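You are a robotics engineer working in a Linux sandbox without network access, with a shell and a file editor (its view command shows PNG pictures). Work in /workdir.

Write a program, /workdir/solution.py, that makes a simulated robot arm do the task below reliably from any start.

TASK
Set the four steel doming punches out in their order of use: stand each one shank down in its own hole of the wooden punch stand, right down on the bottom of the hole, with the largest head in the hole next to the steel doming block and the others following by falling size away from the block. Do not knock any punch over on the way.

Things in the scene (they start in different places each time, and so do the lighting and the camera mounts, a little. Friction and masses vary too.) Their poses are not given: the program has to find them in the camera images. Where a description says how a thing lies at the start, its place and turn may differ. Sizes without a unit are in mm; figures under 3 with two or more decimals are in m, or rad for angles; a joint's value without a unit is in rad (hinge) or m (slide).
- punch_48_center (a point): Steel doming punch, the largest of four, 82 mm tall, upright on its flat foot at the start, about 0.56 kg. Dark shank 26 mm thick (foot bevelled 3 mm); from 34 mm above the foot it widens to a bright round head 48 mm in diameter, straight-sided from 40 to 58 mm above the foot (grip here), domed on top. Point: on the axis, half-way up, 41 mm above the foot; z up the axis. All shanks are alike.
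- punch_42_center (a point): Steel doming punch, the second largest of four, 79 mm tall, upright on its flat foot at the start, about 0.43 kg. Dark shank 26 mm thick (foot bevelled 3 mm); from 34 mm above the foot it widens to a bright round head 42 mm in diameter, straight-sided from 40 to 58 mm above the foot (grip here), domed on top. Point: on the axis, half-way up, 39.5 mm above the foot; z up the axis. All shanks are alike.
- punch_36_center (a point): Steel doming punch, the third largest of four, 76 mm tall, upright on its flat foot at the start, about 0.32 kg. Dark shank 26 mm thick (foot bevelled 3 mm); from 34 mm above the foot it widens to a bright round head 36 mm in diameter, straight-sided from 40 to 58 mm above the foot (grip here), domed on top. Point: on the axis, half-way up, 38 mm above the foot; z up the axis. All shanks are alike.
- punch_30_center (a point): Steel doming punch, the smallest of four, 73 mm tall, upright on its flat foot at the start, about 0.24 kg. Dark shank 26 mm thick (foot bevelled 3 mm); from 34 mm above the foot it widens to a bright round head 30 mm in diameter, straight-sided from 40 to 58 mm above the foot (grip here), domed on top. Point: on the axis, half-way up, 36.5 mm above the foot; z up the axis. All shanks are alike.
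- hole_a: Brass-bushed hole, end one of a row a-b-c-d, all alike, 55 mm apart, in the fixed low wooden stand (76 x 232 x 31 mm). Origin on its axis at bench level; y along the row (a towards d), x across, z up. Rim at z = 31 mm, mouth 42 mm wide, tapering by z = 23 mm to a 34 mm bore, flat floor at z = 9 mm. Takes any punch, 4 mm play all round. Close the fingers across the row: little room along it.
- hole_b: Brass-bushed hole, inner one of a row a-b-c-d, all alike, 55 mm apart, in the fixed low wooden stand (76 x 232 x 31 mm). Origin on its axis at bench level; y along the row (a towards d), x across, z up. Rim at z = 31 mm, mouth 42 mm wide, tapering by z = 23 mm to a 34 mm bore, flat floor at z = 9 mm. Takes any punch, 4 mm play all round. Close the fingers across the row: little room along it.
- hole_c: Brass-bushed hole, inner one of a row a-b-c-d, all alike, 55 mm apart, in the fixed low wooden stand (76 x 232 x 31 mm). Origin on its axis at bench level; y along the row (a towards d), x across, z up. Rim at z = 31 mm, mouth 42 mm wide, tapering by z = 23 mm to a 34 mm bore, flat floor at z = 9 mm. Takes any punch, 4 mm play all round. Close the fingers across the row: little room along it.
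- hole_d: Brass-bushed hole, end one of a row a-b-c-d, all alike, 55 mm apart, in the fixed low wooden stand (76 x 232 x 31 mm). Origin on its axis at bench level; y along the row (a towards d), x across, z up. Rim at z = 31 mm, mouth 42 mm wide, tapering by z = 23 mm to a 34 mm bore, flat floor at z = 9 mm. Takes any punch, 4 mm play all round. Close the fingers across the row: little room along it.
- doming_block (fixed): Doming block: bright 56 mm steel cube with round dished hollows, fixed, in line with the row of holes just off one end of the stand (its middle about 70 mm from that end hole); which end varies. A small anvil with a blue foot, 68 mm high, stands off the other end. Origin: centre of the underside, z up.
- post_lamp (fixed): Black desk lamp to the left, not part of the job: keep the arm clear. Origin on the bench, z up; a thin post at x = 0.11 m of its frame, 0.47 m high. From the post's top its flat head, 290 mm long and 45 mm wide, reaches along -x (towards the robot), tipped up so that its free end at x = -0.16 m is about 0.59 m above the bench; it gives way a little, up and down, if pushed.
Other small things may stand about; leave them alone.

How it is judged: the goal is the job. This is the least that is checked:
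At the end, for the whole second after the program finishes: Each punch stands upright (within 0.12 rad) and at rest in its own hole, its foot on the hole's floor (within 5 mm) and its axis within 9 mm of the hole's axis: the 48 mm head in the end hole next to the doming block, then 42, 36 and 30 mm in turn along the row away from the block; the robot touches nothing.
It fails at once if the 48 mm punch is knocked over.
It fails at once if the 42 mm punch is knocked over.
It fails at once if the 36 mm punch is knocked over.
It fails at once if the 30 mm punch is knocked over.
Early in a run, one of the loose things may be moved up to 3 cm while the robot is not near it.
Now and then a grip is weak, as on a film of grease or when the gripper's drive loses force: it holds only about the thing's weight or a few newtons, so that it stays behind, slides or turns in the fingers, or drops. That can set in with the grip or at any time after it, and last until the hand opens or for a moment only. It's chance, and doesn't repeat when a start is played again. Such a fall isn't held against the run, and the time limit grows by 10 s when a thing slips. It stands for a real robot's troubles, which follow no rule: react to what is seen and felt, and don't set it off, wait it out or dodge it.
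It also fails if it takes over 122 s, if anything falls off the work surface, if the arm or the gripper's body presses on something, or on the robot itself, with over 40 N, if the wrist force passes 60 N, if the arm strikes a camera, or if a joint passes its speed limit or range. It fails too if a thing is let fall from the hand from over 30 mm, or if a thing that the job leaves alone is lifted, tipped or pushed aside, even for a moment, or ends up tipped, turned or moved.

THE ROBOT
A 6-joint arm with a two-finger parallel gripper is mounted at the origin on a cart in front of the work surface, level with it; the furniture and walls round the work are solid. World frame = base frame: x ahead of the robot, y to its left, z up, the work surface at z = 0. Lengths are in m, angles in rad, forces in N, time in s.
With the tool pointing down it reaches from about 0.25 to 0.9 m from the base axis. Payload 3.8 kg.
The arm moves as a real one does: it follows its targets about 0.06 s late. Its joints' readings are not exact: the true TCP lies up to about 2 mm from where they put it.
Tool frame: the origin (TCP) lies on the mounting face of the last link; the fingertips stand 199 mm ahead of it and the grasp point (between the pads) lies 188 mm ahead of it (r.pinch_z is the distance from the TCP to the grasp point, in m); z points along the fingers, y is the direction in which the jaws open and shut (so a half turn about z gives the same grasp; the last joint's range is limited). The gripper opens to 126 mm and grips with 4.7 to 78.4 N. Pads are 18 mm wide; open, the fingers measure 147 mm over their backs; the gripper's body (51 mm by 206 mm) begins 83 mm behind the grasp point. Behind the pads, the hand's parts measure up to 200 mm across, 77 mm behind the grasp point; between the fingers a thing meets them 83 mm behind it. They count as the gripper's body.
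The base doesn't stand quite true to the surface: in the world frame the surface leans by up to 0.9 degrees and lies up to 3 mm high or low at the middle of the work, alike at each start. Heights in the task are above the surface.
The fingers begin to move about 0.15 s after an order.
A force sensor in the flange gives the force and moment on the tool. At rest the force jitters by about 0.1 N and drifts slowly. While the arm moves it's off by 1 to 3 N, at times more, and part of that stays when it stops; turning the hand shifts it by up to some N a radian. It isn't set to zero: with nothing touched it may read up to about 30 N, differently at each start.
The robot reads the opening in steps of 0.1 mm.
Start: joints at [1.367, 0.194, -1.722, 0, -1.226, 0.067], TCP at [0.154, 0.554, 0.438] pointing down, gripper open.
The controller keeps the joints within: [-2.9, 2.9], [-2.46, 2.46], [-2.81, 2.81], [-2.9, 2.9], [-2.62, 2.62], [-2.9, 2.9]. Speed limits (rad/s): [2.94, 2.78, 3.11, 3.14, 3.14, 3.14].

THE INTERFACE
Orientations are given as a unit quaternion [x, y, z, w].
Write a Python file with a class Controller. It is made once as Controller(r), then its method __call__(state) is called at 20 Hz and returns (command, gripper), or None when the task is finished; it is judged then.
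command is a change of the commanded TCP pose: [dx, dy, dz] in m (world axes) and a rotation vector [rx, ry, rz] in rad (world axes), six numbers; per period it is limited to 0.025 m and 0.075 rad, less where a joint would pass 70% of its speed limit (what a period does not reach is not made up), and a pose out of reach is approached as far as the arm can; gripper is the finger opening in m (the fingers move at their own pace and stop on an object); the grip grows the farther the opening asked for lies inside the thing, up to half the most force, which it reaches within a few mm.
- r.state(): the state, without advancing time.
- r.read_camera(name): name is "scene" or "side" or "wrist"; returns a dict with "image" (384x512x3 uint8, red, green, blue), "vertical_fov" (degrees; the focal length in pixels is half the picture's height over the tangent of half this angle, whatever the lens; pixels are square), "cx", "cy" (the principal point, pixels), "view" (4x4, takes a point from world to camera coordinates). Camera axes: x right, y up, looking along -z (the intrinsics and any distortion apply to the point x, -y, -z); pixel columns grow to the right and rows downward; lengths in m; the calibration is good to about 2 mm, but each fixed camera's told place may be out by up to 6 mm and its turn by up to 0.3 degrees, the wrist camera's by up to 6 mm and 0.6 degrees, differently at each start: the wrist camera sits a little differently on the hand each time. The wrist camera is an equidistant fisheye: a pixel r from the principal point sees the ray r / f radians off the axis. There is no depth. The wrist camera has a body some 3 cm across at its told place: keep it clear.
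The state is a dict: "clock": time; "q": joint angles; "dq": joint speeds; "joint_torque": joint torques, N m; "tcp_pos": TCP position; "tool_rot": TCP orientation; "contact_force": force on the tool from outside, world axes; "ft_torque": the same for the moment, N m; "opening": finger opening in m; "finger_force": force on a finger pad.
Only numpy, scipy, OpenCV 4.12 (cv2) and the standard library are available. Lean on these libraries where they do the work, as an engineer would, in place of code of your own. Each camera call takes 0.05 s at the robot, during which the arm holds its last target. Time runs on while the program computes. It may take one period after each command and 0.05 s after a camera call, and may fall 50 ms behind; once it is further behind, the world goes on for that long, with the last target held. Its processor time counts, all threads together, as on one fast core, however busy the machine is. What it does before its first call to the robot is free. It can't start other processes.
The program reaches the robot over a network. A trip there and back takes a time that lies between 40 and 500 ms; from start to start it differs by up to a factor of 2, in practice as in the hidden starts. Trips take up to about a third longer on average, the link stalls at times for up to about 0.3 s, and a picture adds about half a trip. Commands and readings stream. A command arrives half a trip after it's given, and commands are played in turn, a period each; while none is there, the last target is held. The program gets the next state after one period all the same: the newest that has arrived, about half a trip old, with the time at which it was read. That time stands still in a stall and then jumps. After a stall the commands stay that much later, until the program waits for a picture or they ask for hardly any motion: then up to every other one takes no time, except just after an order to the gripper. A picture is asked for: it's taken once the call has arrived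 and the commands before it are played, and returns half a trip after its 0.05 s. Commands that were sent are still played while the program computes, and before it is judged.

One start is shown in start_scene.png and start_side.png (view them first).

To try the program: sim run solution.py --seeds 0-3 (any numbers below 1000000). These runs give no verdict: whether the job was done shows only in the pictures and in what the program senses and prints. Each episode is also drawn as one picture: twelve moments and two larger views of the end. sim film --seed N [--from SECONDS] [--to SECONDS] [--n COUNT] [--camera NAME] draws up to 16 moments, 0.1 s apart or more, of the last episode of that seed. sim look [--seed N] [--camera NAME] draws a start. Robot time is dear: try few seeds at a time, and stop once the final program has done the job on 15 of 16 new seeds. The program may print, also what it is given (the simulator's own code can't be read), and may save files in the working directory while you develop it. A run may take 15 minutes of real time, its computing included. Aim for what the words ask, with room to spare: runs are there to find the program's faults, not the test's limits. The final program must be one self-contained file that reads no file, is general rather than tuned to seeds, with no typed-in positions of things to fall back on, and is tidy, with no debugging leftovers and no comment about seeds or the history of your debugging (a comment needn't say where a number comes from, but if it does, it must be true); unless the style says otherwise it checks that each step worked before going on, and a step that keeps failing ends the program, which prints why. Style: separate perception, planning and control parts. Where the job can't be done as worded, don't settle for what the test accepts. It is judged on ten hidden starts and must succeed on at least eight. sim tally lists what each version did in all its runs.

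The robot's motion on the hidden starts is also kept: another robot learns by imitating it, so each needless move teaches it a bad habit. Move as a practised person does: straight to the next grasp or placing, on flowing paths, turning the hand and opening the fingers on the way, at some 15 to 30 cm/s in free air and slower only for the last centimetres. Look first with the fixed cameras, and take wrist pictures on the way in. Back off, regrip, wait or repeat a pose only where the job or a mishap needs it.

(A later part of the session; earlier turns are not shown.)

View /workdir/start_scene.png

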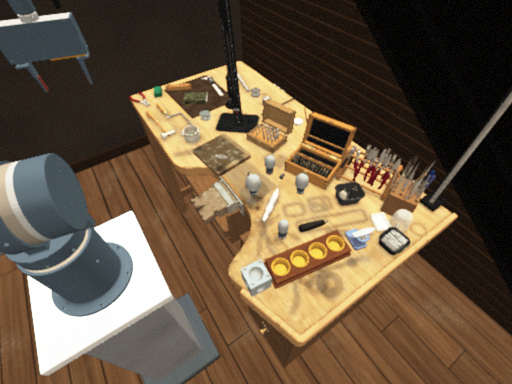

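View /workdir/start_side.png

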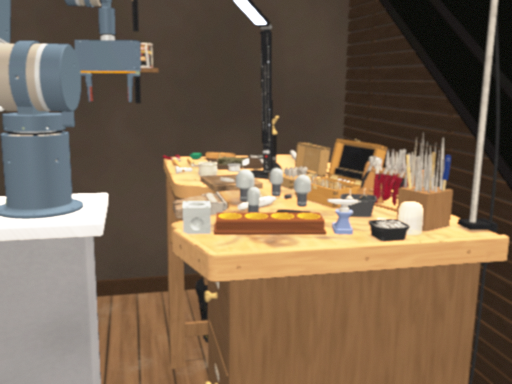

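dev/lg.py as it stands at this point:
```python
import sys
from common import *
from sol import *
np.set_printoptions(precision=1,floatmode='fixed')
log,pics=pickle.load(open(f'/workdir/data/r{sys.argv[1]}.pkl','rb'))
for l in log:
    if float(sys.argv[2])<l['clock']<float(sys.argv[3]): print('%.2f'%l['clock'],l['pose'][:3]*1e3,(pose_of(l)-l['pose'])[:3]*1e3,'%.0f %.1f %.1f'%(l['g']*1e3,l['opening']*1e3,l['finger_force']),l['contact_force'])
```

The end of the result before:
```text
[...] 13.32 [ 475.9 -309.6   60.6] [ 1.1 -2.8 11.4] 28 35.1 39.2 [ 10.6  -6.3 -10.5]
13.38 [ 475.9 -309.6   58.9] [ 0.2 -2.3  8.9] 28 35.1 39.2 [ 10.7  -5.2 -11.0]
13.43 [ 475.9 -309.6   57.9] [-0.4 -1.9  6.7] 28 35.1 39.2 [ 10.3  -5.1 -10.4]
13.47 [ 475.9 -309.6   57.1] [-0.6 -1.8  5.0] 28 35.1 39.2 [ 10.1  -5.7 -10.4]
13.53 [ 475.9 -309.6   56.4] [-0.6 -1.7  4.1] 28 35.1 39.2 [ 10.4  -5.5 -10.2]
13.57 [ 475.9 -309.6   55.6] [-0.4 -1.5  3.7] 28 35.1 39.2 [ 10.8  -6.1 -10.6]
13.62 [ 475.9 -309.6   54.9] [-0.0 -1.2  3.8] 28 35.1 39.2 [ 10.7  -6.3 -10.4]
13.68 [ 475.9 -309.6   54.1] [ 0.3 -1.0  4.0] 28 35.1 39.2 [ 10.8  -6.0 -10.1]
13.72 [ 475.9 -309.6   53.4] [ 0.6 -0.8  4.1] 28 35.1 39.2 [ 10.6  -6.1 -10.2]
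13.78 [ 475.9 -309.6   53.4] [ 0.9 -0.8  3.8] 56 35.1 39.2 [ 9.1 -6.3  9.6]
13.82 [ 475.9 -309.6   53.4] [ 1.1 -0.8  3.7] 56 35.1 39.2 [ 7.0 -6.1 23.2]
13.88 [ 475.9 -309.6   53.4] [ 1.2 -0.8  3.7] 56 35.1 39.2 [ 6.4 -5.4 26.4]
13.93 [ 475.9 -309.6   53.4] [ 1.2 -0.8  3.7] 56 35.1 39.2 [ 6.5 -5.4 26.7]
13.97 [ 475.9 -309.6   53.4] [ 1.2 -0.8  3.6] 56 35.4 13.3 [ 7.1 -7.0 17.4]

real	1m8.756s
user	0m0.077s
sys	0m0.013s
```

View /workdir/pics/film_43_1.png

```bash
cd /workdir; python3 dev/lg.py 1 11.5 15.2; python3 dev/lg.py 1 7.9 8.8
```

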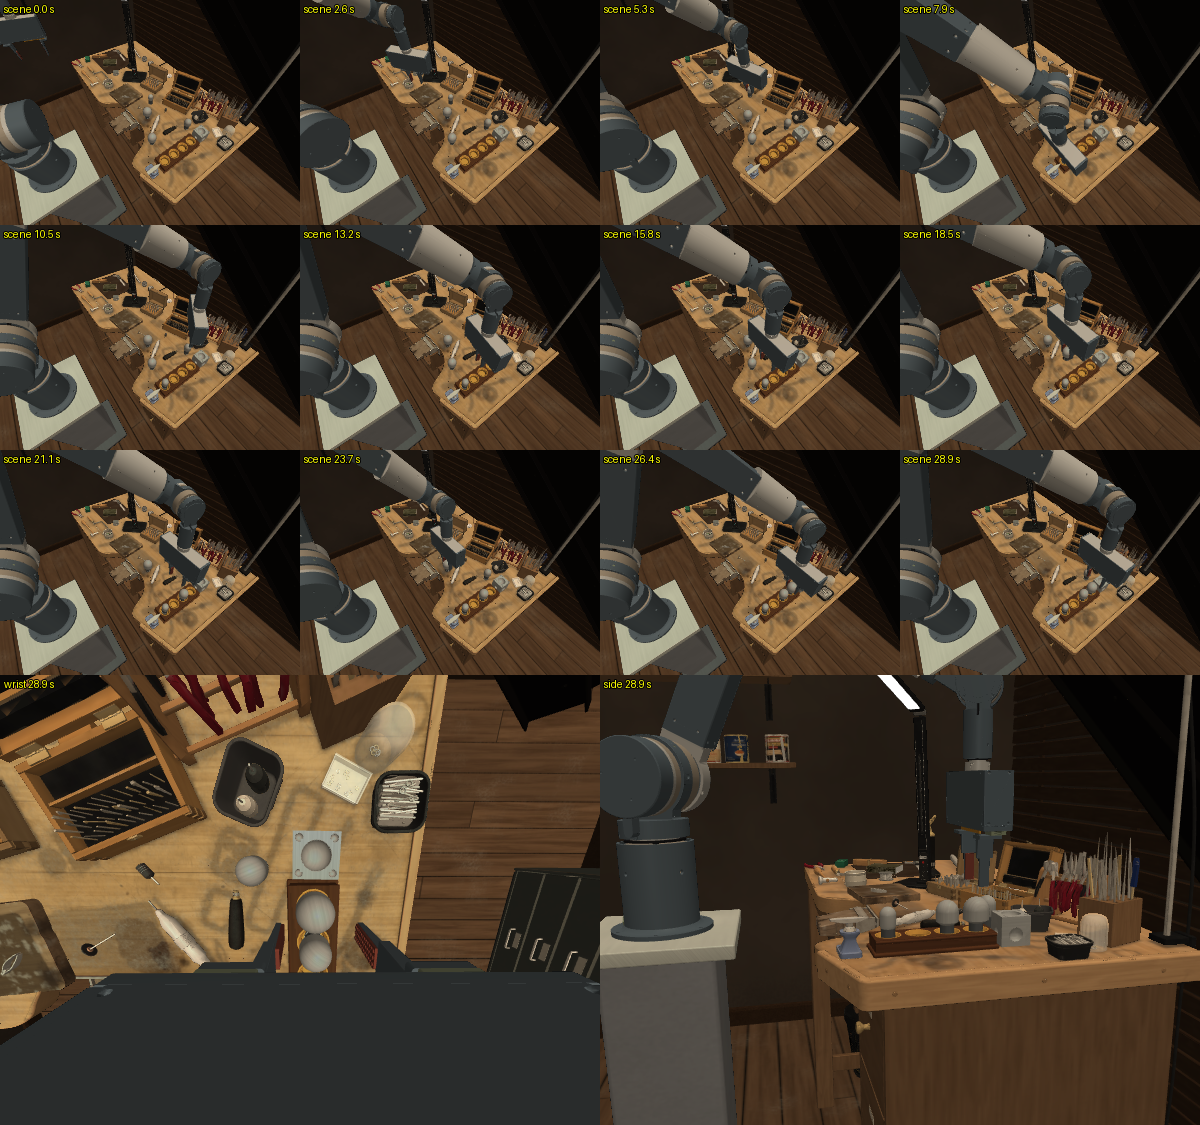

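```text
11.52 [ 637.0 -193.4   43.9] [0.9 1.2 1.5] 28 60.0 0.0 [-10.1   0.0  -1.5]
11.57 [ 637.0 -193.4   43.9] [0.7 1.3 1.0] 28 60.0 0.0 [-10.3   0.3  -2.1]
11.62 [ 637.0 -193.4   43.9] [0.6 1.3 0.9] 28 60.0 0.0 [-10.4   0.4  -1.6]
11.67 [ 637.0 -193.4   43.9] [0.7 1.3 0.9] 28 59.7 0.0 [-10.2   0.1  -1.7]
11.72 [ 637.0 -193.4   43.9] [0.7 1.3 0.9] 28 53.8 0.0 [-10.2   0.1  -1.6]
11.77 [ 637.0 -193.4   43.9] [0.7 1.3 0.9] 28 44.4 0.0 [-10.1   0.4  -1.5]
11.82 [ 637.0 -193.4   44.7] [0.6 1.1 0.1] 28 35.1 40.4 [-7.2  2.8 -4.0]
11.87 [ 637.0 -193.4   47.1] [ 0.6  0.9 -2.3] 28 35.1 39.2 [-9.8  1.1 -1.2]
11.92 [ 637.0 -193.4   50.5] [ 0.5  0.6 -5.7] 28 35.1 39.2 [-10.1   1.2  -1.2]
11.97 [ 637.0 -193.4   54.7] [  0.5   0.5 -10.0] 28 35.1 39.2 [-9.8  0.8 -1.1]
12.02 [ 637.0 -193.4   59.9] [  0.4   0.3 -15.1] 28 35.2 29.3 [-10.2  -0.3  -2.2]
12.07 [ 637.0 -193.4   66.2] [ -0.6   0.5 -20.4] 28 35.4 14.4 [-9.2 -0.0 -4.0]
12.12 [ 637.0 -193.4   73.8] [ -2.4   0.8 -25.2] 28 35.4 13.2 [-9.7  0.9 -4.6]
12.17 [ 637.0 -193.4   82.7] [ -3.8   1.1 -29.2] 28 35.4 13.1 [-10.1   1.1  -4.9]
12.22 [ 636.3 -193.7   89.8] [ -3.8   1.7 -29.6] 28 35.2 13.1 [-10.2   1.1  -3.7]
12.27 [ 634.3 -194.7   95.6] [ -1.6   2.6 -26.5] 28 33.7 13.2 [-11.6   0.7  -0.4]
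12.32 [ 630.8 -196.4  100.6] [  3.4   4.0 -21.0] 28 30.2 0.0 [-10.6   0.0  -3.1]
12.37 [ 625.6 -199.0  104.8] [ 10.3   5.8 -15.0] 28 28.8 0.0 [-10.1   0.4  -1.5]
12.42 [ 618.7 -202.4  108.0] [17.3  7.9 -9.9] 28 28.2 0.0 [-10.2   0.4  -0.4]
12.47 [ 610.5 -206.4  110.0] [24.6  9.8 -4.8] 28 28.1 0.0 [-9.4  1.0 -0.4]
12.52 [ 602.2 -210.5  110.8] [30.3 11.0  0.0] 28 28.0 0.0 [-9.6  0.7  0.1]
12.57 [ 593.8 -214.7  111.0] [32.9 11.5  3.6] 28 28.0 0.0 [-8.7  0.7 -0.7]
12.62 [ 585.5 -218.8  111.0] [32.5 11.8  5.6] 28 28.0 0.0 [-8.7 -0.1 -0.7]
12.67 [ 577.1 -222.9  111.0] [30.4 12.1  6.3] 28 28.0 0.0 [-9.2 -0.7 -0.1]
12.72 [ 568.8 -227.0  111.0] [28.3 12.4  6.2] 28 28.0 0.0 [-11.1  -1.6  -0.6]
12.77 [ 560.4 -231.1  111.0] [27.7 12.3  5.9] 28 28.0 0.0 [-10.4  -1.7  -1.3]
12.82 [ 552.1 -235.3  111.0] [27.4 12.2  5.6] 28 28.0 0.0 [-8.8 -1.3 -1.6]
12.87 [ 543.7 -239.4  111.0] [27.3 12.1  5.4] 28 28.0 0.0 [-9.0 -1.5 -2.1]
12.92 [ 535.4 -243.5  111.0] [27.4 12.1  5.4] 28 28.0 0.0 [-8.7 -1.7 -0.9]
12.97 [ 527.0 -247.6  111.0] [27.5 12.0  5.4] 28 28.0 0.0 [-9.0 -1.8 -1.2]
13.02 [ 518.7 -251.7  111.0] [27.5 11.9  5.4] 28 28.0 0.0 [-9.5 -2.8 -1.5]
13.07 [ 510.3 -255.9  110.9] [27.5 11.9  5.5] 28 28.0 0.0 [-8.8 -2.4 -1.6]
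13.12 [ 502.0 -260.0  110.1] [27.5 11.9  6.3] 28 28.0 0.0 [-8.6 -2.0 -1.3]
13.17 [ 493.8 -264.0  108.3] [27.4 11.7  8.1] 28 28.0 0.0 [-8.4 -2.2 -0.9]
13.21 [ 486.6 -267.5  105.3] [27.6 11.8 11.0] 28 28.0 0.0 [-7.9 -2.8 -0.3]
13.27 [ 481.2 -270.2  101.3] [23.5  9.5 14.4] 28 28.0 0.0 [-7.3 -2.6 -1.3]
13.32 [ 477.7 -272.0   96.5] [19.2  7.1 17.8] 28 28.0 0.0 [-7.5 -2.7 -1.0]
13.37 [ 475.6 -273.0   91.1] [14.1  4.3 20.8] 28 28.0 0.0 [-8.0 -3.5 -0.7]
13.42 [ 474.9 -273.3   84.5] [ 9.0  1.7 23.6] 28 28.0 0.0 [-8.7 -4.3 -1.2]
13.47 [ 474.9 -273.4   78.4] [ 5.1 -0.4 25.9] 28 28.0 0.0 [-8.7 -4.2 -1.4]
13.52 [ 474.9 -273.4   73.4] [ 3.7 -2.1 27.2] 28 28.0 0.0 [-8.7 -3.8 -0.9]
13.57 [ 474.9 -273.4   69.3] [ 3.9 -2.6 25.9] 28 28.0 0.0 [-8.0 -4.6 -0.4]
13.62 [ 474.9 -273.4   65.9] [ 3.9 -2.4 22.3] 28 28.0 0.0 [-8.2 -4.4 -1.6]
13.67 [ 474.9 -273.4   63.1] [ 3.1 -2.0 17.7] 28 28.0 0.0 [-6.7 -3.8 -1.7]
13.72 [ 474.9 -273.4   60.9] [ 2.0 -1.4 13.2] 28 28.0 0.0 [-8.4 -4.1 -2.7]
13.77 [ 474.9 -273.4   59.2] [ 1.0 -1.0  9.6] 28 28.0 0.0 [-7.0 -4.0 -2.7]
13.82 [ 474.9 -273.4   58.1] [ 0.4 -0.7  6.7] 28 28.0 0.0 [-7.2 -4.3 -2.5]
13.87 [ 474.9 -273.4   57.3] [ 0.1 -0.5  4.7] 28 28.0 0.0 [-7.6 -3.5 -2.2]
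13.92 [ 474.9 -273.4   56.6] [ 0.1 -0.5  3.7] 28 28.0 0.0 [-8.2 -3.7 -2.0]
13.97 [ 474.9 -273.4   55.8] [ 0.1 -0.5  3.4] 28 28.0 0.0 [-8.2 -3.7 -2.0]
14.02 [ 474.9 -273.4   55.1] [ 0.3 -0.6  3.6] 28 28.0 0.0 [-7.7 -4.0 -1.8]
14.07 [ 474.9 -273.4   54.3] [ 0.4 -0.7  3.9] 28 28.0 0.0 [-8.0 -4.0 -1.0]
14.12 [ 474.9 -273.4   53.6] [ 0.5 -0.8  4.1] 28 28.0 0.0 [-7.7 -4.0 -1.4]
14.17 [ 474.9 -273.4   52.8] [ 0.5 -0.8  4.1] 28 28.0 0.0 [-7.5 -3.9 -0.8]
14.22 [ 474.9 -273.4   52.1] [ 0.5 -0.7  4.0] 28 28.0 0.0 [-7.4 -3.9 -1.5]
14.27 [ 474.9 -273.4   51.3] [ 0.3 -0.7  3.9] 28 28.0 0.0 [-7.7 -4.0 -1.3]
14.32 [ 474.9 -273.4   50.6] [ 0.2 -0.6  3.7] 28 28.0 0.0 [-8.2 -4.0 -1.5]
14.37 [ 474.9 -273.4   49.8] [ 0.1 -0.6  3.5] 28 28.0 0.0 [-8.3 -3.9 -1.5]
14.42 [ 474.9 -273.4   49.1] [ 0.1 -0.5  3.4] 28 28.0 0.0 [-8.3 -4.0 -1.9]
14.47 [ 474.9 -273.4   48.3] [ 0.0 -0.5  3.4] 28 28.0 0.0 [-8.2 -3.6 -1.9]
14.52 [ 474.9 -273.4   47.6] [ 0.0 -0.5  3.4] 28 28.0 0.0 [-8.2 -3.7 -1.6]
14.57 [ 474.9 -273.4   46.8] [ 0.1 -0.4  3.3] 28 28.0 0.0 [-8.2 -3.9 -1.7]
14.62 [ 474.9 -273.4   46.8] [ 0.2 -0.2  2.6] 56 28.0 0.0 [-7.8 -3.6 -1.7]
14.67 [ 474.9 -273.4   46.8] [0.3 0.0 1.8] 56 28.0 0.0 [-7.7 -3.9 -1.4]
14.72 [ 474.9 -273.4   46.8] [0.4 0.3 1.1] 56 28.0 0.0 [-7.7 -4.1 -1.4]
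14.77 [ 474.9 -273.4   46.8] [0.3 0.4 0.8] 56 28.0 0.0 [-7.6 -3.9 -1.5]
14.82 [ 474.9 -273.4   46.8] [0.3 0.5 0.8] 56 28.2 0.0 [-7.8 -4.3 -1.4]
14.87 [ 474.9 -273.4   46.8] [0.3 0.5 0.7] 56 34.2 0.0 [-7.9 -3.9 -1.6]
14.92 [ 474.9 -273.4   46.8] [0.3 0.5 0.8] 56 43.5 0.0 [-7.8 -3.8 -1.4]
14.97 [ 474.9 -273.4   47.7] [ 0.3  0.5 -0.1] 56 51.6 0.0 [-7.8 -3.9 -1.4]
15.02 [ 474.9 -273.4   50.1] [ 0.3  0.5 -2.5] 56 54.5 0.0 [-7.7 -4.3 -1.3]
15.07 [ 474.9 -273.4   53.5] [ 0.3  0.5 -5.9] 56 55.4 0.0 [-7.8 -3.9 -1.3]
15.12 [ 474.9 -273.4   57.8] [  0.3   0.5 -10.2] 56 55.9 0.0 [-8.0 -3.9 -1.4]
15.17 [ 474.9 -273.4   62.9] [  0.3   0.5 -15.2] 56 56.0 0.0 [-7.2 -4.4 -2.5]
7.95 [ 419.9 -273.7   57.3] [0.0 0.6 3.4] 22 29.2 39.2 [-8.2 -4.4 -4.9]
8.00 [ 419.9 -273.7   56.6] [0.3 0.4 3.1] 22 29.2 39.2 [-8.4 -4.1 -4.6]
8.05 [ 419.9 -273.7   55.8] [0.5 0.4 3.1] 22 29.2 39.2 [-8.8 -3.8 -4.9]
8.10 [ 419.9 -273.7   55.1] [0.6 0.3 3.3] 22 29.2 39.2 [-8.8 -4.1 -4.5]
8.15 [ 419.9 -273.7   54.3] [0.7 0.2 3.6] 22 29.2 39.2 [-8.6 -3.8 -4.4]
8.20 [ 419.9 -273.7   53.6] [0.8 0.2 3.8] 22 29.2 39.2 [-8.5 -3.6 -4.8]
8.25 [ 419.9 -273.7   52.8] [0.8 0.2 3.9] 22 29.2 39.2 [-9.0 -3.8 -4.8]
8.30 [ 419.9 -273.7   52.1] [0.8 0.2 3.8] 22 29.2 39.2 [-9.0 -4.1 -4.4]
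8.35 [ 419.9 -273.7   51.3] [0.7 0.3 3.7] 22 29.2 39.2 [-9.0 -4.3 -4.8]
8.40 [ 419.9 -273.7   51.3] [1.0 0.1 3.2] 50 29.2 39.2 [-11.4  -0.8  19.4]
8.45 [ 419.9 -273.7   51.3] [1.3 0.0 3.1] 50 29.2 39.2 [-15.5   2.4  42.5]
8.50 [ 419.9 -273.7   51.3] [ 1.4 -0.0  3.1] 50 29.2 39.2 [-16.4   3.2  47.3]
8.55 [ 419.9 -273.7   51.3] [ 1.5 -0.0  3.1] 50 29.2 39.2 [-16.9   3.3  47.5]
8.60 [ 419.9 -273.7   51.3] [ 1.5 -0.1  3.0] 50 29.5 12.8 [-12.0  -2.9  23.7]
8.65 [ 419.9 -273.7   51.3] [1.2 0.0 2.3] 50 35.4 0.0 [-7.7 -4.6 -1.1]
8.70 [ 419.9 -273.7   52.1] [1.0 0.1 1.0] 50 44.0 0.0 [-9.5 -3.9 -2.9]
8.75 [ 419.9 -273.7   54.4] [ 0.8  0.2 -1.7] 50 47.9 0.0 [-9.3 -3.6 -2.9]
```

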